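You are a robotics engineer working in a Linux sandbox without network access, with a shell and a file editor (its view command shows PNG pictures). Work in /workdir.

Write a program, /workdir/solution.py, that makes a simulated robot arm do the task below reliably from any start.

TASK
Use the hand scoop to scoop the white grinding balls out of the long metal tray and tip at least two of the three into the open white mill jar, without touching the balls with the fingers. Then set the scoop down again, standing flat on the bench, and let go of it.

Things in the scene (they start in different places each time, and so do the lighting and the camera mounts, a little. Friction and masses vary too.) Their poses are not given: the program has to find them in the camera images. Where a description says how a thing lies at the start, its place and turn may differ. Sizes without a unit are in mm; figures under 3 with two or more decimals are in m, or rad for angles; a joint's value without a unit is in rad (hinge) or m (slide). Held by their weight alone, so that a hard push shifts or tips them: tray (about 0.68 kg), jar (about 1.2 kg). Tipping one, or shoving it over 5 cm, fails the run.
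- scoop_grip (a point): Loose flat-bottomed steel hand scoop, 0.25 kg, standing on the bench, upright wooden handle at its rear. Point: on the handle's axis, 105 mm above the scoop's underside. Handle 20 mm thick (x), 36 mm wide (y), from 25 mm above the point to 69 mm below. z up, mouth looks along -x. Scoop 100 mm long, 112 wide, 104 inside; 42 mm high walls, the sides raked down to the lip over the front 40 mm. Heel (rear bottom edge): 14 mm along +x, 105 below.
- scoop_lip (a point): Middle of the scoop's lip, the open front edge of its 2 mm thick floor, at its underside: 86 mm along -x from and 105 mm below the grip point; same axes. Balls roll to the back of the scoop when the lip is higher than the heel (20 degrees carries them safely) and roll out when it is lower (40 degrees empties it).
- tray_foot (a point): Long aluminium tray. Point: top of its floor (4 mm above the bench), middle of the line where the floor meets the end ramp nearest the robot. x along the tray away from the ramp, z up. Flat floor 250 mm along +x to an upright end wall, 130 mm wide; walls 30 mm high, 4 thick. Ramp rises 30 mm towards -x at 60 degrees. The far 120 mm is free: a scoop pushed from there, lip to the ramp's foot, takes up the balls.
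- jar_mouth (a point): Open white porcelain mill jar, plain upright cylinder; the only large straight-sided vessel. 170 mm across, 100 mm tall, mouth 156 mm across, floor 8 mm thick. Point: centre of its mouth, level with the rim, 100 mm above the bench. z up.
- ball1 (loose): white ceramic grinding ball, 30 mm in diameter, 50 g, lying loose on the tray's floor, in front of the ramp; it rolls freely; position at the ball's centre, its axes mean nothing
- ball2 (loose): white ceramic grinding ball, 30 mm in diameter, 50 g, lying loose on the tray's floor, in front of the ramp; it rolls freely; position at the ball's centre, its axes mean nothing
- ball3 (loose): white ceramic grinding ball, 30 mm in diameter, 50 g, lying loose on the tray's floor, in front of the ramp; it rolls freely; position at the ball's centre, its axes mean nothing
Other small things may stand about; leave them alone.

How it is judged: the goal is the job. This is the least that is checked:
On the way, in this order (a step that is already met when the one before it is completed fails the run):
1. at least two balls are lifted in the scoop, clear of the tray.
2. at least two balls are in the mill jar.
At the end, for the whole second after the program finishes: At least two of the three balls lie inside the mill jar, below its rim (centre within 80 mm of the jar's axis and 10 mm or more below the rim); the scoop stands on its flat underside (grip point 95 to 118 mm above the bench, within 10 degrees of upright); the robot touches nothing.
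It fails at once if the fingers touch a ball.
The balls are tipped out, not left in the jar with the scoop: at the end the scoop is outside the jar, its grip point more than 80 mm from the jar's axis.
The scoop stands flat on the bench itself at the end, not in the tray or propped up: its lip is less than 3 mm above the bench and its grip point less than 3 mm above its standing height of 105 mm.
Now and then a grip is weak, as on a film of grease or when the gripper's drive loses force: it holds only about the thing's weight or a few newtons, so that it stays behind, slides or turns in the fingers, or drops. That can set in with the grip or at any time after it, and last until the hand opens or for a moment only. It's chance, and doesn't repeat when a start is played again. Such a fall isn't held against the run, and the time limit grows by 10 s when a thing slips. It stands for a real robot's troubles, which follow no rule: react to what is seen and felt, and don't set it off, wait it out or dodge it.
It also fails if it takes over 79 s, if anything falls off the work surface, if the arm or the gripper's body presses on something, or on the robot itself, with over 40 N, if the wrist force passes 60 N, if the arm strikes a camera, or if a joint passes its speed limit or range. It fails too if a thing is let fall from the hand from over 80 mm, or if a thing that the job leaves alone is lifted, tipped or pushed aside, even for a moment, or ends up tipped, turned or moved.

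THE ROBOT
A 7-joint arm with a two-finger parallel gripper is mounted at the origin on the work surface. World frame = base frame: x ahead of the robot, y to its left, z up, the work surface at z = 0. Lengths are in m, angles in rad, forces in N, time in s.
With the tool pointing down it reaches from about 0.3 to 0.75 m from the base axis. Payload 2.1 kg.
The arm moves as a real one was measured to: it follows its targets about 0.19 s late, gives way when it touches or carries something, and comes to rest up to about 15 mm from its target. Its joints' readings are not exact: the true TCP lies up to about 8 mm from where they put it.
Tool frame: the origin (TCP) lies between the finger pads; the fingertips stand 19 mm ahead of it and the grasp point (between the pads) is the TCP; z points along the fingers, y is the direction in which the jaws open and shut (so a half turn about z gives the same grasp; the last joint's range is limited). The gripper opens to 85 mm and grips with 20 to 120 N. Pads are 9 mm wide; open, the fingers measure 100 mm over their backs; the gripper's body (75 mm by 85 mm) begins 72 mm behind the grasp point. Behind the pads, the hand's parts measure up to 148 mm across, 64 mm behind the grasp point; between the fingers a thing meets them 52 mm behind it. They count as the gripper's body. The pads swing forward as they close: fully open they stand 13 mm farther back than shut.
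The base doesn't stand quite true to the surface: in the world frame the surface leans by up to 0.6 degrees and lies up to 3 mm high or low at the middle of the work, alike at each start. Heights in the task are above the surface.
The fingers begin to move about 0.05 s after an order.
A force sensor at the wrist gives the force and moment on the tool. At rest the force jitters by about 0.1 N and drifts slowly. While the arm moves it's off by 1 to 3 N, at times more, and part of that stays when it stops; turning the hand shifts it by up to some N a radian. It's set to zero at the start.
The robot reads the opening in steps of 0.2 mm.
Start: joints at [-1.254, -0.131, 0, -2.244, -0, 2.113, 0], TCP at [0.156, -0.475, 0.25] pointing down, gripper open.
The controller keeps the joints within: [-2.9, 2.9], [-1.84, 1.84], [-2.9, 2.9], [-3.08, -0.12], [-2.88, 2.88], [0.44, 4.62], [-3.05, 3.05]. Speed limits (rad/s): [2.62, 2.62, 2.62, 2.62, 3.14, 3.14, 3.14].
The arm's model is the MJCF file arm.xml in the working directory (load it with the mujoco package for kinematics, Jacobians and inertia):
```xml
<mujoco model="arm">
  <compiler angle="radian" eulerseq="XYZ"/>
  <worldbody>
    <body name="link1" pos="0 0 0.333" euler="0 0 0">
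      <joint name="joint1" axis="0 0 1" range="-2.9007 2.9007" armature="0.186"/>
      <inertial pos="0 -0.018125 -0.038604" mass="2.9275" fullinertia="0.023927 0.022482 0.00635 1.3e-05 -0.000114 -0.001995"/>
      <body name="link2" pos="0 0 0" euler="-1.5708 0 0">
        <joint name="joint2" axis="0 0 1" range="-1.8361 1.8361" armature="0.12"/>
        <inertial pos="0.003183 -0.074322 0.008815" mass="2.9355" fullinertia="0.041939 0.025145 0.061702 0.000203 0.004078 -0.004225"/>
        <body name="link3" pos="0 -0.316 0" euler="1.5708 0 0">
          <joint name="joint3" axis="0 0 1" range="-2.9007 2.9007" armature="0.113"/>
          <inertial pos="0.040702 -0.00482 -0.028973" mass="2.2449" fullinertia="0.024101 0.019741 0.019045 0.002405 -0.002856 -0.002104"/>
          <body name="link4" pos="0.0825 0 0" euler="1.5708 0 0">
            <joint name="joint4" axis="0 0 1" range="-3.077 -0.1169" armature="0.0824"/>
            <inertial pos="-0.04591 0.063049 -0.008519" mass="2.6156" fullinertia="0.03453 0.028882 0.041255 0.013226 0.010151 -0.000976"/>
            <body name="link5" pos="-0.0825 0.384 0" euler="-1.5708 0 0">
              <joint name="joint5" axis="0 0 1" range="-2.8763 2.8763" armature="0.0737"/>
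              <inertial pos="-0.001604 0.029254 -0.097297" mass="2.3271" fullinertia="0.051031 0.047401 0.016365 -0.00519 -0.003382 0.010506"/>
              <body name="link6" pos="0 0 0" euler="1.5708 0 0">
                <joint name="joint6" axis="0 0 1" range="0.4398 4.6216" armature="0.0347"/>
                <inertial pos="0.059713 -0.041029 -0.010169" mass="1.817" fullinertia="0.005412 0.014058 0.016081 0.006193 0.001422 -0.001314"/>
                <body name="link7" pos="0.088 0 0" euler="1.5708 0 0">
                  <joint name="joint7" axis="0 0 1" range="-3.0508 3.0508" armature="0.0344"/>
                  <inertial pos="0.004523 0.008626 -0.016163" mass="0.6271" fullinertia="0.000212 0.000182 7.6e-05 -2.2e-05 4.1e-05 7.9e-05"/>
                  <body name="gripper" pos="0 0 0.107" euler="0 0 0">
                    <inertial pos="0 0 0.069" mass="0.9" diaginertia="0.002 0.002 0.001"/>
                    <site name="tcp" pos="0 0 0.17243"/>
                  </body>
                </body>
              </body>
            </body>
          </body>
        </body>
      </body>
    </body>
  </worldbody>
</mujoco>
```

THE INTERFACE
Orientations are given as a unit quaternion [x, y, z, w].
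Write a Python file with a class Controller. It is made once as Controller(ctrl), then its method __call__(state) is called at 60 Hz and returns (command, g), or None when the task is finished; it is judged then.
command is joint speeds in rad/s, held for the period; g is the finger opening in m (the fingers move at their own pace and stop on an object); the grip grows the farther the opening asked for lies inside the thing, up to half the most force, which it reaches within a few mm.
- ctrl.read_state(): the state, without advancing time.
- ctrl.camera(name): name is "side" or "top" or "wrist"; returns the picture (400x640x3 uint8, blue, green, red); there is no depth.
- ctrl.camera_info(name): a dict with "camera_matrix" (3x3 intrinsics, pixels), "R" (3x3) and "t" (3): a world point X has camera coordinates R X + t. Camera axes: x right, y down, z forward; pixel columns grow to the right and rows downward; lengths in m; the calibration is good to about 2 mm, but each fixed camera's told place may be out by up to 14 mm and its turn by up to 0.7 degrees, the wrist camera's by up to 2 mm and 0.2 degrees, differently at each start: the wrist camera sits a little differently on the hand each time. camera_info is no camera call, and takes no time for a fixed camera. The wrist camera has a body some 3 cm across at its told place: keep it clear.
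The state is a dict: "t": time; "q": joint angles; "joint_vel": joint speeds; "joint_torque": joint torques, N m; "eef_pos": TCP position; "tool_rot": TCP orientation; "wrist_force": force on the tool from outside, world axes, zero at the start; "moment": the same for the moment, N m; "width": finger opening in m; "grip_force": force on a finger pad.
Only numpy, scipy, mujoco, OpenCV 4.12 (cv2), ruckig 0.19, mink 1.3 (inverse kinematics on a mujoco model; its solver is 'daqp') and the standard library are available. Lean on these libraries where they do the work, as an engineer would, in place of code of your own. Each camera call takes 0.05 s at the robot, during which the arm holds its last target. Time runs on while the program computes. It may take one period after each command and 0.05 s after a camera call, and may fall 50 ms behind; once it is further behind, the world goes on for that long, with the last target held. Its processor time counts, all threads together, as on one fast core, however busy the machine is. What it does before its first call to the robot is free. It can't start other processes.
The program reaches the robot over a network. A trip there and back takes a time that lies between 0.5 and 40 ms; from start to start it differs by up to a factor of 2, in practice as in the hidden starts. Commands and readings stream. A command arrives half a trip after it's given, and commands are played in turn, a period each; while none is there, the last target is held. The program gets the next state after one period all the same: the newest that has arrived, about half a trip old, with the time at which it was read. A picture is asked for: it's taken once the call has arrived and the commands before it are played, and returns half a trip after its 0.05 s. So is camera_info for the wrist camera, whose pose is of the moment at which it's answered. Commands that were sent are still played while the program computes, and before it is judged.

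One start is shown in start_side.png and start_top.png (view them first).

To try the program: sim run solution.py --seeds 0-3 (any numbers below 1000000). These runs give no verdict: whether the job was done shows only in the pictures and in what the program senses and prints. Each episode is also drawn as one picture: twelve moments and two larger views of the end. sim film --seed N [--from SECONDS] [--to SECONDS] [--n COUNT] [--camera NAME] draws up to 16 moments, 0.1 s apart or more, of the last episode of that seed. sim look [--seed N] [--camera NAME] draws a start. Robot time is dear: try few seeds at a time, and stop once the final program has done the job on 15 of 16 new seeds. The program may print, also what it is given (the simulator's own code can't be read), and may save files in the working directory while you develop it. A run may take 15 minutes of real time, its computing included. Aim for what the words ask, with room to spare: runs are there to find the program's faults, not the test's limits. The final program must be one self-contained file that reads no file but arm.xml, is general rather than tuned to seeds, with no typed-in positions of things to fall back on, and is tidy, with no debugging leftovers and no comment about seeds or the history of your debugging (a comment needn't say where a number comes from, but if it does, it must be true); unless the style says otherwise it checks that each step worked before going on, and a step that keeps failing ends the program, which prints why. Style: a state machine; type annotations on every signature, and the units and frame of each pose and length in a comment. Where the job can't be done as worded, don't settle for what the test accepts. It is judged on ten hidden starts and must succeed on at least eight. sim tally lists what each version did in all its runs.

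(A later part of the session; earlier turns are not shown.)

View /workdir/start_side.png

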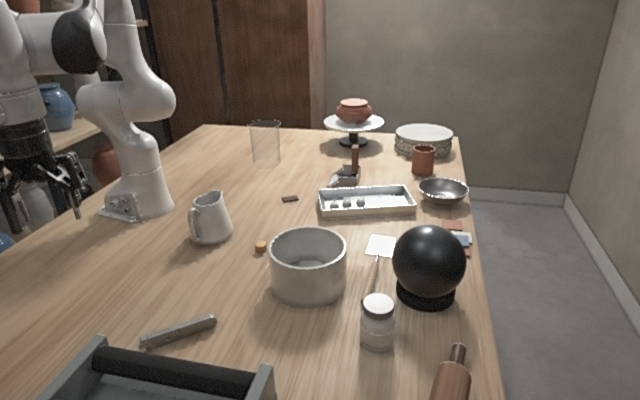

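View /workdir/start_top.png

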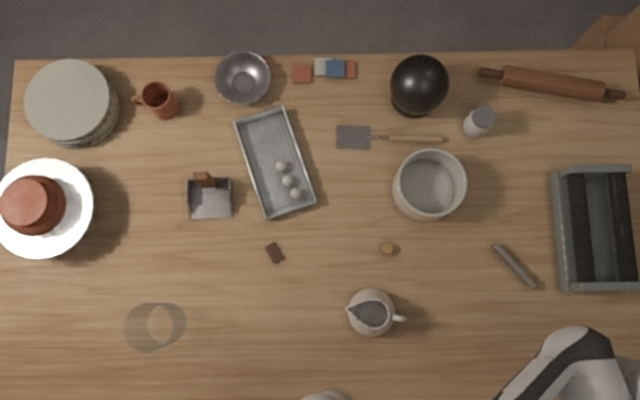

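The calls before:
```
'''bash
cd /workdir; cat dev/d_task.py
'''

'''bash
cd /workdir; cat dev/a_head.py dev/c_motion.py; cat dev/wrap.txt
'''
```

```text
# ----------------------------------------------------------------------------- job
GRASP_HEIGHT = 0.092  # m, TCP above the scoop's underside
IN_SIGHT = pose((0.022, -0.024, 0))  # tool frame: shift that centres what lay straight below the TCP
OPEN, SHUT = 0.075, 0.0  # m
HELD_WIDTH = (0.014, 0.027)  # m, opening with the handle between the pads
FIRM_GRIP = 25.0  # N on a pad
KNOCK, KNOCK_AT_JAR = 16.0, 11.0  # N at the wrist
REST_FORCE = 2.5  # N that the floor takes while the scoop rests on it: its weight
CARRY_DIP, POUR_START, POUR_END = -0.33, -0.17, 0.70  # rad, lip below heel
LOW_FLIGHT, HIGH_FLIGHT = 0.060, JAR_HEIGHT + 0.028  # m, lowest corner above the bench
GATHER_X = 0.026  # m, tray frame: with the lip here the balls lie in a row before it
# The lip's place by dip (rad) while pouring, m: from the jar's axis along the scoop's x, and above the bench.
POUR_LIP_X = np.polyfit((POUR_START, 0.25, POUR_END), (-0.034, -0.019, -0.014), 2)
POUR_LIP_Z = np.polyfit((POUR_START, 0.25, POUR_END), (0.146, 0.095, 0.064), 2)
MAX_VISITS = 5  # entries into any one state


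class State(Enum):
    SURVEY = auto()
    FIND_SCOOP = auto()
    GRASP = auto()
    LIFT = auto()
    ENTER_TRAY = auto()
    SWEEP = auto()
    TAKE_UP = auto()
    POUR = auto()
    SET_DOWN = auto()
    CHECK_JAR = auto()
    RECOVER = auto()
    DONE = auto()


Steps = Generator[None, None, Any]  # yields once a period; a state's steps return the next state


class Controller:
    """State machine; the method named after a state runs it."""

    def __init__(self, ctrl: Any) -> None:
        self.ctrl = ctrl
        self.read(ctrl.read_state())
        self.servo = Servo(self.q)
        self.planner = Kinematics(self.q)
        self.goal = self.tcp  # pose wanted of the TCP
        self.trail = deque([self.goal], maxlen=45)  # its latest values
        self.opening = OPEN  # m
        self.support: float | None = None  # N, upward wrist force to keep instead of a height
        self.mount = inv(self.tcp) @ self.camera_pose("wrist")  # wrist camera's pose, tool frame
        self.wrist_matrix = np.array(ctrl.camera_info("wrist")["camera_matrix"])  # px

        self.tray = self.jar = self.scoop = np.eye(4)  # poses as last seen, or last held firmly
        self.home: Array | None = None  # pose in which the scoop first stood
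        self.balls: list[Array] | None = None  # centres (m, tray frame); None once disturbed
        self.grip = np.eye(4)  # intended TCP pose, scoop frame
        self.hold = np.eye(4)  # measured TCP pose, scoop frame
        self.empty_force = 0.0  # N, upward wrist force with the empty scoop aloft
        self.wanted = BALLS_WANTED  # balls still to go into the jar
        self.load = 0  # balls believed to be in the scoop
        self.holding = self.poured = False
        self.fell_near: list[Array] = []  # poses near which a lost scoop may lie
        self.recent_forces = deque([0.0], maxlen=3)  # N, latest sizes of the wrist force

        self.visits: Counter[State] = Counter()
        self.enter(State.SURVEY)

    def __call__(self, state: dict[str, Any]) -> tuple[Array, float] | None:
        self.read(state)
        try:
            self.advance()
        except Failure as reason:
            print(f"{self.time:.1f} s: giving up in {self.state.name}: {reason}")
            return None
        if self.state is State.DONE:
            return None
        self.trail.append(self.goal)
        excess = None if self.support is None else self.force[2] - self.support
        return self.servo.speeds(self.goal, self.q, excess), self.opening

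    def advance(self) -> None:
        """Run the present state for a period."""
        try:
            self.watch()
            next(self.steps)
        except StopIteration as finished:
            self.enter(finished.value)
        except Upset as reason:
            print(f"{self.time:.1f} s: {reason} in {self.state.name}")
            self.enter(State.RECOVER)

    def enter(self, state: State) -> None:
        self.visits[state] += 1
        if self.visits[state] > MAX_VISITS:
            raise Failure(f"{state.name} was tried {MAX_VISITS} times")
        self.state = state
        if state is not State.DONE:
            self.steps: Steps = getattr(self, state.name.lower())()

    # ---- senses
    def read(self, state: dict[str, Any]) -> None:
        self.time = state["t"]  # s
        self.q = np.array(state["q"])  # rad
        self.moving = np.abs(state["joint_vel"]).max() > 0.04
        self.tcp = pose(state["eef_pos"])  # pose by the joints' readings
        self.tcp[:3, :3] = Rotation.from_quat(state["tool_rot"]).as_matrix()
        self.force = np.array(state["wrist_force"])  # N, world
        self.width, self.grip_force = state["width"], state["grip_force"]  # m, N

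    def has_handle(self) -> bool:
        return self.opening == SHUT and self.width > HELD_WIDTH[0]

    def held(self) -> Array:
        """Pose of the scoop in the hand."""
        return self.tcp @ inv(self.hold)

    def aimed(self) -> Array:
        """Pose that the goal gives the scoop in the hand."""
        return self.goal @ inv(self.hold)

    def watch(self) -> None:
        """Raise Upset on a knock or a failing grip."""
        self.recent_forces.append(norm(self.force))
        if self.holding and self.has_handle() and self.grip_force > FIRM_GRIP:
            self.scoop = self.held()
        if self.state is State.RECOVER:
            return
        if np.median(self.recent_forces) > (KNOCK_AT_JAR if self.state is State.POUR else KNOCK):
            raise Upset(f"a knock of {np.median(self.recent_forces):.0f} N")
        if self.holding and not self.has_handle():
            raise Upset("the handle left the fingers")
        # On the way to the jar or the bench, going on is the quickest way to a safe place.
        if self.holding and self.grip_force < FIRM_GRIP and self.state not in (State.POUR, State.SET_DOWN):
            raise Upset(f"the grip weakened to {self.grip_force:.0f} N")

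    def camera_pose(self, name: str) -> Array:
        """Told pose of a camera, world."""
        info = self.ctrl.camera_info(name)
        return inv(np.block([[np.array(info["R"]), np.reshape(info["t"], (3, 1))], [0, 0, 0, 1]]))

    def look(self) -> View:
        """Wrist view; the arm should be at rest."""
        image = self.ctrl.camera("wrist")
        self.read(self.ctrl.read_state())
        return View(image, self.wrist_matrix, self.tcp @ self.mount, hand_boxes(self.tcp, self.width))

    def look_at_tray(self, anew: bool = False) -> View:
        """Wrist view that updates the tray's pose from around the held scoop; `anew` searches further."""
        view = self.look()
        fingers, scoop = view.blockers, self.held()
        pan = Box(scoop, SOLE[0] - 0.003, SOLE[-1] + (0.003, 0.003, SCOOP_WALL))
        view.blockers = [*fingers, pan, handle_box(scoop)]
        if anew:
            tray, quality = locate([view], tray_edges, self.tray, ON_BENCH / 2)
            self.tray = tray if quality > GOOD_FIT else self.tray
        else:
            self.tray = self.remeasured(view, tray_edges, self.tray)
        view.blockers = fingers
        return view

    def look_for_scoop(self) -> View:
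        """Wrist view without the rims of tray and jar; updates their poses, as a fall may shift them."""
        view = self.look()
        if self.fell_near:
            self.tray = self.remeasured(view, tray_edges, self.tray)
            self.jar = self.remeasured(view, jar_edges, self.jar, FINE_FLAT * ROUND)
        self.disregard_rims(view)
        return view

    def disregard_rims(self, view: View) -> None:
        view.disregard(apply(self.tray, tray_outline(TRAY_SHEET / 2)))
        view.disregard(apply(self.jar, jar_outline((JAR_RADIUS + JAR_MOUTH_RADIUS) / 2)))

    @staticmethod
    def remeasured(view: View, model: Model, known: Array, spread: Array = FINE_FLAT) -> Array:
        """A known pose, corrected by the view if that shows the thing well."""
        found, quality = refine([view], model, known, spread)
        return found if quality > 0.6 else known

    def check_hold(self, view: View, tolerate: float = 0.0) -> None:
        """See that the scoop sits in the hand as it did; a slide up to `tolerate` (m) is allowed for."""
        self.disregard_rims(view)
        slid = slide_in_hand(view, self.held(), self.hold[:3, 3])
        if slid is None:
            return
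        hold = inv(slid) @ self.tcp
        slide = norm(hold[:3, 3] - self.hold[:3, 3])  # m
        if slide >= tolerate:
            raise Upset(f"the scoop has slid {1000 * slide:.0f} mm in the fingers")
        print(f"{self.time:.1f} s: allowing for a slide of {1000 * slide:.0f} mm")
        self.hold = hold

    def in_tray(self, scoop: Array) -> bool:
        """Whether the scoop's whole underside is over the tray's inside."""
        x, y, _ = apply(inv(self.tray) @ scoop, SOLE).T
        return bool(x.min() > -RAMP_RUN and x.max() < TRAY_LENGTH + 0.004 and np.abs(y).max() < TRAY_HALF_WIDTH + 0.004)

    def over_jar(self, scoop: Array) -> bool:
        """Whether the middle of a scoop at this pose is in or above the jar."""
        return bool(norm((scoop @ PAN)[:2, 3] - self.jar[:2, 3]) < JAR_RADIUS)

    def lip_in_tray(self) -> Array:
        """Middle of the held scoop's lip (m, tray frame)."""
        return apply(inv(self.tray) @ self.held(), LIP[:3, 3])

    def at_home(self, scoop: Array) -> bool:
        """Whether the scoop stands flat on the patch of bench where it first stood."""
        off = apply(scoop, SOLE) - apply(self.home, SOLE)  # m
        return bool(norm(off[:, :2], axis=1).max() < 0.012 and np.abs(off[:, 2]).max() < 0.006)

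    # ---- moves
    def wait(self, duration: float) -> Steps:
        for _ in range(round(duration / PERIOD)):
            yield

    def follow(self, path: Path, speed: float, acceleration: float = 0.5) -> Steps:
        """Take the TCP along a path at m/s and m/s^2; a radian of turn counts as 0.3 m."""
        marks = [path(progress) for progress in np.linspace(0, 1, 7)]
        legs = [twist(a, b) for a, b in zip(marks[:-1], marks[1:])]
        length = sum(max(norm(leg[:3]), 0.3 * norm(leg[3:])) for leg in legs)  # m
        for progress in timing(length, speed, acceleration):
            self.goal = path(progress)
            yield

    def steer(self, path: Path, speed: float, acceleration: float = 0.5) -> Steps:
        """Take the scoop in the hand along a path, at m/s and m/s^2."""
        yield from self.follow(lambda progress: path(progress) @ self.hold, speed, acceleration)

    def settle(self, tolerance: float, patience: float = 1.2) -> Steps:
        """Wait up to `patience` (s) for the TCP to rest within `tolerance` (m) of its goal."""
        yield from self.wait(0.25)
        for _ in range(round(patience / PERIOD)):
            error = twist(self.tcp, self.goal)
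            if not self.moving and norm(error[:3]) < tolerance and norm(error[3:]) < 5 * tolerance:
                return
            yield

    def hover(self, tcp: Array) -> Steps:
        """Bring the empty hand to rest at a TCP pose."""
        yield from self.follow(arc(self.goal, tcp), 0.5, 0.9)
        yield from self.settle(0.012)

    def flight(self, start: Array, end: Array) -> Path:
        """Path for the scoop from above one pose to above another: low, but clear of the jar."""
        straight = line(start @ PAN, end @ PAN)

        def path(progress: float) -> Array:
            pan = straight(progress)
            nearness = np.clip((0.33 - norm(pan[:2, 3] - self.jar[:2, 3])) / 0.17, 0, 1)
            height = LOW_FLIGHT + (HIGH_FLIGHT - LOW_FLIGHT) * (1 - np.cos(np.pi * nearness)) / 2
            return afloat(pan @ inv(PAN), self.jar[2, 3] + height)

        return path

    def fly(self, end: Array, speed: float) -> Steps:
        """Carry the scoop to above a pose, at a speed (m/s)."""
        path = self.flight(self.aimed(), end)
        yield from self.steer(line(self.aimed(), path(0)), 0.15)
        yield from self.steer(path, speed)

    def land(self, scoop: Array) -> Steps:
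        """Lower the scoop until something carries it; returns how far above the pose that was (m)."""
        free = self.force[2]  # N
        above = self.aimed()[2, 3] - scoop[2, 3]  # m
        while above > -0.025 and self.force[2] - free < (3.5 if above > 0.012 else 2.0):
            above -= np.clip(2.5 * above, 0.018, 0.06) * PERIOD
            self.goal = raised(scoop, above) @ self.hold
            yield
        self.keep_height()
        self.support = free + REST_FORCE
        yield from self.wait(0.15)
        for _ in range(round(1.0 / PERIOD)):
            if self.force[2] > free + REST_FORCE / 2:
                break
            yield
        return self.held()[2, 3] - scoop[2, 3]

    def keep_height(self) -> None:
        """Make the present height the goal, ending any force control."""
        self.support = None
        self.goal = raised(self.goal, self.tcp[2, 3] - self.goal[2, 3])

    def let_go(self) -> Steps:
        """Open the fingers and draw them off the handle."""
        self.holding = False
        self.keep_height()
        self.opening = OPEN
        yield from self.wait(0.55)
        if self.width < OPEN - 0.015:
            yield from self.wait(1.0)
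        if self.width < HELD_WIDTH[1] + 0.01:
            raise Failure("the fingers do not open")
        yield from self.follow(line(self.goal, self.goal @ pose((0, 0, -0.075))), 0.2, 0.8)

    # ---- plans
    def in_tray_at(self, lip_x: float, dip: float = 0.0, aside: float = 0.0) -> Array:
        """Pose of the scoop at a dip (rad), its lip on the tray's floor at (lip_x, aside) (m, tray frame)."""
        return self.tray @ pose((lip_x, aside, 0), dip=dip) @ inv(LIP)

    def landing(self) -> tuple[float, float]:
        """Lip's x (m, tray frame) at which the scoop fits in behind most balls, and a dip (rad).

        Lowering the lip leans the hand towards the robot, which brings a far tray within reach.
        """
        along = np.array([ball[0] for ball in self.balls])  # m, tray frame
        free = [x for x in (0.130, 0.135, 0.140, 0.143, *np.arange(0.125, 0.04, -0.005))
                if not ((along > x - BALL_RADIUS - 0.007) & (along < x + 0.107 + BALL_RADIUS)).any()]
        for x in sorted(free, key=lambda x: (along > x).sum()):
            for dip in (0.0, 0.1, 0.2, 0.3):
                if self.planner.reaches(self.q, [raised(self.in_tray_at(x, dip), HIGH_FLIGHT) @ self.hold]):
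                    return x, dip
        raise Failure("the tray has no free place within reach for the scoop")

    def pouring(self, heading: float, dip: float) -> Array:
        """Pose of the scoop at a heading and a dip (rad): the lip sinks into the jar as it tips."""
        lip = pose((np.polyval(POUR_LIP_X, dip), 0, np.polyval(POUR_LIP_Z, dip)), dip=dip)
        return pose(self.jar[:3, 3], heading) @ lip @ inv(LIP)
< truncated lines 316-319 >
...self.in_tray_at(0.1)[:2, 3] - self.jar[:2, 3]  # m, world
        liked = np.clip(np.arctan2(towards[1], towards[0]), -0.7, 0.7)
        for heading in sorted(np.linspace(-1.5, 1.5, 21), key=lambda h: abs(h - liked)):
            path = self.flight(start, self.pouring(heading, POUR_START))
            poses = [path(progress) for progress in (0.3, 0.6, 0.8)]
            poses += [self.pouring(heading, dip) for dip in np.linspace(POUR_START, POUR_END, 5)]
            if self.planner.reaches(self.q, [scoop @ self.hold for scoop in poses]):
                return heading
        raise Failure("the jar is out of reach")

    # ---- states
    def inspect(self, name: str, model: Model, guess: Array, spread: Array, tcp: Array) -> Steps:
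        """Measure a thing with the wrist camera from a TCP pose; returns its pose and the view."""
        for extra in (0.0, 0.04):  # m higher
            yield from self.hover(raised(tcp, extra))
            view = self.look()
            found, quality = locate([view], model, guess, spread * (1 + 15 * extra))
            if quality > GOOD_FIT:
                return found, view
        raise Failure(f"the wrist camera does not find the {name}")

    def inspect_jar(self) -> Steps:
        """Measure the jar from above; returns the number of balls in it."""
        x, y = self.jar[:2, 3]  # m, world
        tcp = pose((x, y, 0.17), np.arctan2(y, x) / 2) @ self.grip @ IN_SIGHT
        self.jar, view = yield from self.inspect("jar", jar_edges, self.jar, ON_BENCH * ROUND, tcp)
        return len(balls_in_jar(view, self.jar))

    def inspect_tray(self) -> Steps:
        """Measure the tray and the balls in it from above."""
        tcp = self.tray @ pose(((TRAY_LENGTH - RAMP_RUN) / 2, 0, 0.13)) @ self.grip @ IN_SIGHT
        self.tray, view = yield from self.inspect("tray", tray_edges, self.tray, ON_BENCH, tcp)
        self.balls = balls_in_tray(view, self.tray)

    def survey(self) -> Steps:
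        """Find everything from above, then measure jar and tray from close by."""
        matrix = np.array(self.ctrl.camera_info("top")["camera_matrix"])
        self.tray, self.jar, self.scoop = rough_poses(View(self.ctrl.camera("top"), matrix, self.camera_pose("top")))
        # The jaws shut along the scoop's x, so the pads' faces rather than friction take the load's
        # moment.  The wrist is turned the way that leaves its last joint room on the jar's side.
        turn = np.copysign(np.pi / 2, self.jar[1, 3])
        self.grip = self.hold = pose((0, 0, GRASP_HEIGHT), turn) @ np.diag([1.0, -1.0, -1.0, 1.0])
        yield from self.inspect_jar()
        yield from self.inspect_tray()
        return State.FIND_SCOOP

    def find_scoop(self) -> Steps:
        """Measure the scoop where it stands, or near where it may have fallen."""
        places = [self.scoop] + [p for p in self.fell_near if norm(twist(p, self.scoop)[:2]) > 0.06]
        for wider in (1.0, 1.6):
            for place in places:
                found, quality = yield from self.seek(place, wider)
                if quality > GOOD_FIT:
                    self.scoop, self.fell_near = found, []
                    finished = self.poured and not self.load and self.at_home(found)
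                    return State.CHECK_JAR if finished else State.GRASP
        raise Failure("the scoop is not to be seen in a pose that can be grasped")

    def seek(self, place: Array, wider: float) -> Steps:
        """Look for the scoop below a pose, `wider` times as far as usual; returns its pose and the fit's quality."""
        middle = (place @ PAN)[:2, 3]  # m, world
        flat = pose((*middle, self.jar[2, 3]), yaw_of(place)) @ inv(PAN)
        height = 0.19 if self.fell_near and norm(middle - self.jar[:2, 3]) < 0.16 else 0.12  # m
        yield from self.hover(raised(flat, height + 0.12 * (wider - 1)) @ PAN @ self.grip @ IN_SIGHT)
        view = self.look_for_scoop()
        factor = np.array([wider, wider, 1, 1, 1, wider])
        found, quality = locate([view], scoop_edges, flat, factor * (DROPPED_FLAT if self.fell_near else ON_BENCH), 1500)
        if self.fell_near:
            askew, best = max((locate([view], scoop_edges, guess, factor * DROPPED_ASKEW, 3000)
                               for guess in (raised(flat, 0.025), raised(place, -0.025))), key=lambda fit: fit[1])
            if lean_of(askew) > 0.1 and best > GOOD_FIT and quality < max(GOOD_FIT, best - 0.12):
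                return (yield from self.confirm_askew(view, askew))
        return found, quality

    def confirm_askew(self, view: View, guess: Array) -> Steps:
        """Measure a leaning scoop from a second place; returns its pose and the fit's quality."""
        tcp = guess @ pose((-0.01, 0, 0.10)) @ self.grip
        if not self.planner.reaches(self.q, [tcp, guess @ self.grip]):
            return guess, 0.0
        yield from self.hover(tcp)
        views = [view, self.look_for_scoop()]
        found, quality = locate(views, scoop_edges, guess, DROPPED_ASKEW / 3, 1500)
        if lean_of(found) < 0.1:
            return locate(views, scoop_edges, pose(found[:3, 3], yaw_of(found)), 2 * FINE_FLAT)
        return found, quality

    def grasp(self) -> Steps:
        """Take the handle and measure how it sits in the hand."""
        in_jar = self.over_jar(self.scoop)
        grip = raised(self.grip, 0.03 if in_jar else 0.0)  # keeps the fingertips above the rim
        tcp = self.scoop @ grip
        yield from self.follow(line(self.goal, tcp @ pose((0, 0, -0.06))), 0.2, 0.8)
        yield from self.follow(line(self.goal, tcp), 0.1)
        yield from self.settle(0.002)
        self.opening = SHUT
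        yield from self.wait(0.75)
        if not HELD_WIDTH[0] < self.width < HELD_WIDTH[1] or self.grip_force < FIRM_GRIP:
            raise Upset("no firm grip on the handle")
        view = self.look()
        self.disregard_rims(view)
        scoop, quality = refine([view], scoop_edges, self.tcp @ inv(grip), FINE_FLAT * (1, 1, 0, 1, 1, 1))
        if quality < GOOD_FIT / 2:
            raise Upset("the scoop is not seen in the hand")
        self.hold, self.holding = inv(scoop) @ self.tcp, True
        if self.home is None:
            self.home = pose(scoop[:3, 3], yaw_of(scoop))
        if in_jar or lean_of(scoop) > 0.06:
            return State.LIFT
        if self.in_tray(scoop) and not self.poured:
            return State.SWEEP
        return State.TAKE_UP if self.load else State.LIFT

    def lift(self) -> Steps:
        """Raise the scoop off what it rests on and see that it has come along."""
        start = self.aimed()
        end = afloat(start, self.jar[2, 3] + HIGH_FLIGHT) if self.over_jar(start) else raised(start, 0.03)
        yield from self.steer(line(start, end), 0.1)
        yield from self.wait(0.3)
        self.check_hold(self.look())
        if self.load:
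            return State.TAKE_UP
        self.empty_force = self.force[2]
        return State.SET_DOWN if self.poured else State.ENTER_TRAY

    def enter_tray(self) -> Steps:
        """Set the scoop on the tray's floor behind the balls."""
        slope = pose(dip=CARRY_DIP if self.load else 0.0)
        if self.balls is None:
            yield from self.fly(self.in_tray_at(0.0) @ slope, 0.25)
            yield from self.settle(0.01)
            view = self.look_at_tray(anew=True)
            self.balls = [ball for ball in balls_in_tray(view, self.tray) if ball[0] > 0.11]  # clear of the scoop
        lip_x, dip = self.landing()
        yield from self.fly(self.in_tray_at(lip_x, dip), 0.25)
        yield from self.settle(0.008)
        self.check_hold(self.look_at_tray())
        yield from self.steer(line(self.aimed(), raised(self.in_tray_at(lip_x, dip), TRAY_WALL + 0.012)), 0.1)
        yield from self.settle(0.003)
        if not self.load:
            self.empty_force = self.force[2]
        self.balls = None
        above = yield from self.land(self.in_tray_at(lip_x, dip))
        if above > 0.012:
            print(f"{self.time:.1f} s: the scoop came to rest {1000 * above:.0f} mm above the tray's floor")
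            self.keep_height()
            return State.ENTER_TRAY
        return State.SWEEP

    def push_to(self, lip_x: float, aside: float, speed: float) -> Steps:
        """Slide the lip over the floor to (lip_x, aside) (m, tray frame) at a speed (m/s), levelling the scoop."""
        start, end = self.aimed() @ LIP, self.in_tray_at(lip_x, aside=aside) @ LIP
        end[2, 3] = start[2, 3]
        path = line(start, end)
        yield from self.steer(lambda progress: path(progress) @ inv(LIP), speed, 0.15)

    def sweep(self) -> Steps:
        """Push the scoop along the floor until the ramp has forced the balls over its lip."""
        if self.support is None:
            self.support = self.empty_force + REST_FORCE
        aside = 0.0  # m, tray frame
        if self.lip_in_tray()[0] > GATHER_X:
            yield from self.push_to(GATHER_X, 0.0, 0.06)
            yield from self.wait(0.35)
            # A ball against the tray's wall would ride up the scoop's raked side: move over to it.
            across = [ball[1] for ball in balls_in_tray(self.look_at_tray(), self.tray, 0.05)] + [0.0]
            aside = np.clip(max(max(across) - 0.042, 0) + min(min(across) + 0.042, 0), -0.005, 0.005)
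            if abs(aside) > 0.002:
                yield from self.push_to(self.lip_in_tray()[0], aside, 0.03)
        for _ in range(2):
            yield from self.push_to(0.002, aside, 0.03)
            yield from self.wait(0.35)
            balls = balls_in_scoop(self.look_at_tray(), self.held(), LIP_X - 0.012)
            aboard = sum(ball[0] > LIP_X + 0.002 for ball in balls)
            if aboard == len(balls) or self.lip_in_tray()[0] < 0.004:
                break
        self.load = max(self.load, aboard)
        return State.TAKE_UP

    def take_up(self) -> Steps:
        """Rock the scoop back on its heel, raise it and count the balls in it."""
        self.keep_height()
        heel = self.aimed() @ HEEL
        rocked = pose(heel[:3, 3], yaw_of(heel)) @ pose((-0.010, 0, 0.008), dip=CARRY_DIP)
        rock = line(heel, rocked)
        yield from self.steer(lambda progress: rock(progress) @ inv(HEEL), 0.12, 0.3)
        yield from self.steer(line(self.aimed(), raised(self.aimed(), 0.035)), 0.1)
        yield from self.wait(0.35)
        view = self.look()
        seen = len(balls_in_scoop(view, self.held()))
        self.check_hold(view)
        felt = (self.empty_force - self.force[2]) / BALL_WEIGHT
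        print(f"{self.time:.1f} s: balls in the scoop: {self.load} before lifting, {seen} in sight, {felt:.1f} by weight")
        # The handle hides balls, and the weight may be a ball out either way.
        self.load = int(min(max(seen, felt + 0.2, min(self.load, felt + 1.2)), 3))
        if self.load >= self.wanted or (self.poured and seen):
            return State.POUR
        if self.poured:
            self.load = 0
            return State.SET_DOWN
        return State.ENTER_TRAY

    def pour(self) -> Steps:
        """Carry the balls to the jar and tip them in."""
        heading = self.pour_heading(self.aimed())
        yield from self.fly(self.pouring(heading, POUR_START), 0.2)
        yield from self.settle(0.006, 0.6)
        self.check_hold(self.look(), tolerate=0.03)
        yield from self.steer(line(self.aimed(), self.pouring(heading, POUR_START)), 0.1)
        self.poured = True
        yield from self.steer(lambda u: self.pouring(heading, POUR_START + u * (POUR_END - POUR_START)), 0.16, 0.4)
        for _ in range(3):
            yield from self.wait(0.5)
            self.load = len(balls_in_scoop(self.look(), self.held()))
            if not self.load:
                break
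        yield from self.steer(lambda u: raised(self.pouring(heading, POUR_END * (1 - u)), 0.012 * u), 0.25, 0.6)
        return State.TAKE_UP if self.load else State.SET_DOWN

    def set_down(self) -> Steps:
        """Stand the scoop where it first stood, let go and see that it stands flat."""
        yield from self.fly(self.home, 0.3)
        yield from self.settle(0.003)
        self.check_hold(self.look(), tolerate=0.045)
        yield from self.land(self.home)
        yield from self.let_go()
        yield from self.hover(raised(self.goal, 0.03))
        self.scoop, quality = locate([self.look_for_scoop()], scoop_edges, self.home, 2 * FINE_FLAT)
        if quality > GOOD_FIT and self.at_home(self.scoop):
            return State.CHECK_JAR
        print(f"{self.time:.1f} s: the scoop does not seem to stand flat")
        self.scoop, self.fell_near = self.home, [self.home]
        return State.FIND_SCOOP

    def check_jar(self) -> Steps:
        """Count the balls in the jar; go round again if the tray holds what is missing."""
        yield from self.follow(line(self.goal, raised(self.goal, max(0.0, 0.24 - self.goal[2, 3]))), 0.3, 0.9)
        count = yield from self.inspect_jar()
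        print(f"{self.time:.1f} s: {count} balls in the jar")
        if count >= BALLS_WANTED:
            return State.DONE
        self.wanted, self.poured = BALLS_WANTED - count, False
        yield from self.inspect_tray()
        if len(self.balls) < self.wanted:
            raise Failure("too few balls are left in the tray")
        return State.FIND_SCOOP

    def recover(self) -> Steps:
        """After a slip or a knock: put the scoop down if it is still held, and take it afresh."""
        resting = self.support is not None or not self.holding
        self.keep_height()
        if norm(self.force) > KNOCK / 2:
            yield from self.follow(line(self.goal, self.trail[0]), 0.15, 1.0)
        self.fell_near = [self.held()]
        if self.has_handle() and not resting:
            yield from self.put_back()
        if self.home is not None and norm(twist(self.scoop, self.home)[:2]) > 0.03:
            self.balls = None
        yield from self.let_go()
        return State.FIND_SCOOP

    def put_back(self) -> Steps:
        """Land the scoop on the nearest safe place, for as long as it stays in the fingers."""
        if self.in_tray(self.aimed()):
            place = self.in_tray_at(np.clip(self.lip_in_tray()[0], 0.004, 0.14))
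        else:
            place = self.in_tray_at(0.01) if self.load else self.home
        for _ in self.deliver(place):
            if not self.has_handle():
                self.fell_near.append(self.held())
                return
            yield
        self.fell_near.append(self.scoop)
        self.scoop = place

    def deliver(self, place: Array) -> Steps:
        """Carry the scoop over a pose if it is not there yet, and land it."""
        if norm(twist(self.aimed() @ PAN, place @ PAN)[:2]) > 0.03:
            yield from self.fly(place, 0.25)
        above = max(self.aimed()[2, 3] - place[2, 3], 0.0)  # m
        yield from self.steer(line(self.aimed(), raised(place, above)), 0.2)
        yield from self.wait(0.2)
        yield from self.land(place)
```

```text
"""Scoop grinding balls out of a tray, tip them into a mill jar, set the scoop down.

Conventions: lengths in m, angles in rad, forces in N, times in s.  A pose is a 4x4
matrix, in the world (robot base) frame unless its comment names another.  A twist is
(dx, dy, dz, rotation vector) along the world axes.  Bare numbers in calls are in these units.
Frames of the things:
  scoop  origin on its underside below the handle's axis, z up, mouth towards -x
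  tray   origin on top of its floor at the middle of the ramp's foot, x along the tray
  jar    origin on the bench on its axis, z up
"""
from __future__ import annotations

from collections import Counter, deque
from dataclasses import dataclass
from enum import Enum, auto
from typing import Any, Callable, Generator, Sequence

import cv2
import mink
import mujoco
import numpy as np
import ruckig
from scipy.optimize import least_squares
from scipy.spatial.transform import Rotation

Array = np.ndarray
Numbers = Sequence[float] | Array
inv = np.linalg.inv
norm = np.linalg.norm

cv2.setNumThreads(1)


class Failure(Exception):
    """The job cannot go on; the text says why."""


class Upset(Exception):
    """A slip or a knock that calls for recovery; the text says what was noticed."""


# ------------------------------------------------------------------------ geometry
def pose(xyz: Numbers = (0, 0, 0), yaw: float = 0.0, dip: float = 0.0) -> Array:
    """Pose at xyz (m), turned about z by yaw, its -x side lowered by dip (rad)."""
    out = np.eye(4)
    out[:3, :3] = Rotation.from_euler("ZY", [yaw, -dip]).as_matrix()
    out[:3, 3] = xyz
    return out


def apply(frame: Array, points: Numbers) -> Array:
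    """Points (m) given in `frame`, in that frame's parent."""
    return np.asarray(points) @ frame[:3, :3].T + frame[:3, 3]


def twist(start: Array, end: Array) -> Array:
    """The twist that takes one pose to the other."""
    turn = Rotation.from_matrix(end[:3, :3] @ start[:3, :3].T)
    return np.r_[end[:3, 3] - start[:3, 3], turn.as_rotvec()]


def moved(start: Array, by: Array) -> Array:
    """The pose after a twist about its own origin."""
    out = start.copy()
    out[:3, :3] = Rotation.from_rotvec(by[3:]).as_matrix() @ start[:3, :3]
    out[:3, 3] += by[:3]
    return out


def raised(start: Array, height: float) -> Array:
    """The pose shifted along world z by `height` (m)."""
    return pose((0, 0, height)) @ start


def yaw_of(frame: Array) -> float:
    """Heading of the frame's x axis (rad)."""
    return float(np.arctan2(frame[1, 0], frame[0, 0]))


def lean_of(frame: Array) -> float:
    """Angle between the frame's z axis and its parent's (rad)."""
    return float(np.arccos(np.clip(frame[2, 2], -1, 1)))


def grid(x: tuple[float, float], y: tuple[float, float], z: float, step: float) -> Array:
    """Points (rows along x, columns along y, 3) of a level patch, all in m."""
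    xs, ys = np.arange(*x, step), np.arange(*y, step)
    return np.stack(np.broadcast_arrays(xs[:, None], ys[None, :], z), axis=-1)


@dataclass(frozen=True)
class Box:
    """Something that blocks the view."""

    frame: Array  # pose, world
    low: Numbers  # m, in `frame`
    high: Numbers  # m, in `frame`

    def hides(self, eye: Array, points: Array) -> Array:
        """Which points (m, world) it hides from the eye (m, world)."""
        local = inv(self.frame)
        start = apply(local, eye)
        rays = apply(local, points) - start + 1e-12
        a, b = (self.low - start) / rays, (self.high - start) / rays
        enter, leave = np.minimum(a, b).max(-1), np.maximum(a, b).min(-1)
        return (enter < leave) & (enter < 1) & (leave > 0)


# ---------------------------------------------------------------- sizes of the things
BALL_RADIUS = 0.015  # m
BALL_WEIGHT = 0.49  # N
BALLS_WANTED = 2

# Scoop frame, m.
LIP_X, HEEL_X = -0.086, 0.014
SCOOP_HALF_WIDTH, SCOOP_WALL, SCOOP_FLOOR, RAKE_X = 0.056, 0.042, 0.002, -0.046
HANDLE_LOW, HANDLE_HIGH = (-0.010, -0.018, 0.038), (0.010, 0.018, 0.130)  # the wood, above its socket
SOLE = np.array([(x, y, 0) for x in (LIP_X, HEEL_X) for y in (-SCOOP_HALF_WIDTH, SCOOP_HALF_WIDTH)])
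LIP, HEEL = pose((LIP_X, 0, 0)), pose((HEEL_X, 0, 0))  # poses, scoop frame
PAN = pose(((LIP_X + HEEL_X) / 2, 0, 0))  # pose of the underside's middle, scoop frame

# Tray frame, m.
TRAY_LENGTH, TRAY_HALF_WIDTH, TRAY_WALL = 0.250, 0.065, 0.030
TRAY_SHEET = 0.004  # thickness of the walls, and height of the floor above the bench
RAMP_RUN = 0.0173

# Jar frame, m.
JAR_RADIUS, JAR_MOUTH_RADIUS, JAR_HEIGHT, JAR_FLOOR = 0.085, 0.078, 0.100, 0.008


# -------------------------------------------------------------------------- motion
PERIOD = 1 / 60  # s


class Kinematics:
    """Differential inverse kinematics, kept off the joint limits and the stretched elbow."""

    def __init__(self, q: Array) -> None:
        self.model = mujoco.MjModel.from_xml_path("arm.xml")
        self.model.jnt_range[:] += (0.09, -0.09)  # rad
        self.model.jnt_range[3, 1] = -0.65  # rad
        self.configuration = mink.Configuration(self.model, q.copy())
        self.tcp = mink.FrameTask("tcp", "site", position_cost=1.0, orientation_cost=0.5, lm_damping=0.01)
        self.posture = mink.PostureTask(self.model, np.array([0, 0, 0.008, 0, 0.002, 0, 0.003]))
        self.posture.set_target(np.zeros(7))
        speeds = {f"joint{i}": 1.6 for i in range(1, 8)}  # rad/s
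        self.limits = [mink.ConfigurationLimit(self.model), mink.VelocityLimit(self.model, speeds)]

    def step(self, goal: Array, duration: float) -> Array:
        """Joint angles after heading for a TCP pose for `duration` (s)."""
        self.tcp.set_target(mink.SE3.from_matrix(goal))
        speed = mink.solve_ik(self.configuration, [self.tcp, self.posture], duration, "daqp", 1e-5, limits=self.limits)
        self.configuration.integrate_inplace(speed, duration)
        return self.configuration.q

    def jacobian(self) -> Array:
        """TCP twist per joint angle, at the present configuration."""
        out = np.zeros((6, 7))
        mujoco.mj_jacSite(self.model, self.configuration.data, out[:3], out[3:], 0)
        return out

    def reaches(self, q: Array, goals: Sequence[Array]) -> bool:
        """Whether the TCP poses can be passed in turn, from joint angles q, with travel to spare."""
        self.configuration.update(q)
        for goal in goals:
            for _ in range(15):
                q = self.step(goal, 0.2)
                if norm(self.tcp.compute_error(self.configuration)) < 0.001:
                    break
            else:
                return False
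            if np.abs(q[:, None] - self.model.jnt_range).min() < 0.06:
                return False
        return True


class Servo:
    """Turns TCP goals into joint speeds, making up for the arm's sag and joint friction."""

    LAG = 13  # periods by which the arm's readings trail its goal
    JOINT_STIFFNESS = np.diag([80.0, 60, 100, 50, 70, 50, 20])  # N m/rad
    TCP_STIFFNESS = np.diag([400.0, 400, 400, 30, 30, 30])  # N/m, N m/rad
    FRICTION = np.array([1.1, 1.0, 0.6, 1.05, 1.4, 0.9, 0.5])  # N m, the part that is fed forward
    PLAY = 0.003  # rad of travel after which a joint counts as having reversed

    def __init__(self, q: Array) -> None:
        self.kinematics = Kinematics(q)
        self.sent = q.copy()  # rad, the joint target that the speeds sent so far add up to
        self.wanted = deque([q.copy()] * (self.LAG + 1), maxlen=self.LAG + 1)  # rad
        self.trim = np.zeros(7)  # rad
        self.trailing = q.copy()  # rad, follows the target with PLAY

    def speeds(self, goal: Array, q: Array, excess_force: float | None) -> Array:
        """Joint speeds (rad/s) for a TCP pose; given an excess upward force (N), height follows that."""
        self.wanted.append(self.kinematics.step(goal, PERIOD))
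        jacobian = self.kinematics.jacobian()
        error = self.wanted[0] - q
        if excess_force is not None:
            upward = np.linalg.pinv(jacobian)[:, 2]
            error -= upward * (jacobian[2] @ error)
            self.trim += upward * np.clip(0.0015 * excess_force, -0.006, 0.02) * PERIOD
        pace = np.abs(np.diff(self.wanted, axis=0)).max() / PERIOD  # rad/s
        self.trim = np.clip(self.trim + 2.2 * error * PERIOD / (1 + pace / 0.2), -0.05, 0.05)
        target = self.wanted[-1] + self.trim
        self.trailing = np.clip(self.trailing, target - self.PLAY, target + self.PLAY)
        stiffness = self.JOINT_STIFFNESS + jacobian.T @ self.TCP_STIFFNESS @ jacobian
        target += 0.3 * error + np.linalg.solve(stiffness, self.FRICTION * (target - self.trailing) / self.PLAY)
        speeds = np.clip((target - self.sent) / PERIOD, -1.9, 1.9)
        self.sent += speeds * PERIOD
        return speeds


Path = Callable[[float], Array]  # pose as a function of progress, 0 to 1


def line(start: Array, end: Array) -> Path:
    """Straight path between two poses."""
    by = twist(start, end)
    return lambda progress: moved(start, progress * by)


def arc(start: Array, end: Array) -> Path:
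    """Path between two poses that swings round the robot's base."""
    swing = np.arctan2(end[1, 3], end[0, 3]) - np.arctan2(start[1, 3], start[0, 3])  # rad
    rest = line(start, pose(yaw=-swing) @ end)
    return lambda progress: pose(yaw=progress * swing) @ rest(progress)


def timing(length: float, speed: float, acceleration: float) -> Array:
    """Jerk-limited progress (0 to 1) at each period, over a length (m) at m/s and m/s^2."""
    length = max(length, 0.001)
    task, trajectory = ruckig.InputParameter(1), ruckig.Trajectory(1)
    task.current_position, task.target_position = [0.0], [length]
    task.max_velocity, task.max_acceleration, task.max_jerk = [speed], [acceleration], [4 * acceleration]
    ruckig.Ruckig(1).calculate(task, trajectory)
    times = np.linspace(0, trajectory.duration, int(trajectory.duration / PERIOD) + 2)[1:]
    return np.array([trajectory.at_time(t)[0][0] for t in times]) / length


def afloat(scoop: Array, height: float) -> Array:
    """The scoop's pose shifted along z until its lowest corner is at world height (m)."""
    return raised(scoop, height - apply(scoop, SOLE)[:, 2].min())


def hand_boxes(tcp: Array, width: float) -> list[Box]:
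    """The fingers as the wrist camera sees them, for a TCP pose and an opening (m)."""
    tip = 0.020 - 0.013 * (width / 0.085) ** 2  # m ahead of the TCP
    boxes = []
    for side in (tcp, tcp @ pose(yaw=np.pi)):
        boxes.append(Box(side, (-0.007, width / 2, -0.060), (0.007, width / 2 + 0.011, tip)))
        boxes.append(Box(side, (-0.021, width / 2, -0.100), (0.021, 0.075, tip - 0.070)))
    return boxes




import pickle
_C=Controller
class Controller(_C):
    def __init__(s,ctrl):
        s.log=[]; s.pics=[]; s.name='%d'%(abs(ctrl.camera_info('top')['t'][0])*1e6); print('log',s.name)
        class W:
            read_state=staticmethod(ctrl.read_state); camera_info=staticmethod(ctrl.camera_info)
            def camera(_,n):
                im=ctrl.camera(n); st=ctrl.read_state()
                T=s.camera_pose(n) if n!='wrist' else None
                if T is None:
                    T=pose(st['eef_pos']); T[:3,:3]=Rotation.from_quat(st['tool_rot']).as_matrix(); T=T@s.mount
                T=inv(T); s.pics.append((n,s.state.name,dict(image=im,K=s.wrist_matrix if n=='wrist' else ctrl.camera_info(n)['camera_matrix'],R=T[:3,:3],t=T[:3,3]),st)); return im
        s.line=[]
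        super().__init__(W())
    def enter(s,st):
        s.line.append('%s %.1f'%(st.name,s.time)); super().enter(st)
    def __call__(s,st):
        try: r=super().__call__(st)
        except Exception:
            import traceback; print(traceback.format_exc()); r=None
        s.log.append(dict(st,ph=s.state.name,goal=s.goal,e=twist(s.tcp,s.servo.kinematics.configuration.get_transform_frame_to_world('tcp','site').as_matrix()),tray=s.tray,jar=s.jar,hold=s.hold,scoop=s.scoop,g=s.opening))
        if r is None or (st['t']>78 and not hasattr(s,'saved') and not setattr(s,'saved',1)):
            print(' '.join(s.line)); print(*NOTES); pickle.dump((s.log,s.pics),open(f'data/r_{s.name}.pk','wb'))
        return r
NOTES=[]
def _spy(name,fmt):
    f=globals()[name]
    def g(*a,**k):
        r=f(*a,**k); NOTES.append(fmt(a,r)); return r
    globals()[name]=g
_spy('refine',lambda a,r:'r%s%.2f'%(a[1].__name__[0],r[1]) if len(a[0])==1 and a[0][0].blockers and a[3] is not None else '')
_spy('balls_in_tray',lambda a,r:'B'+','.join('%d:%d'%tuple(b[:2]*1e3) for b in r))
```

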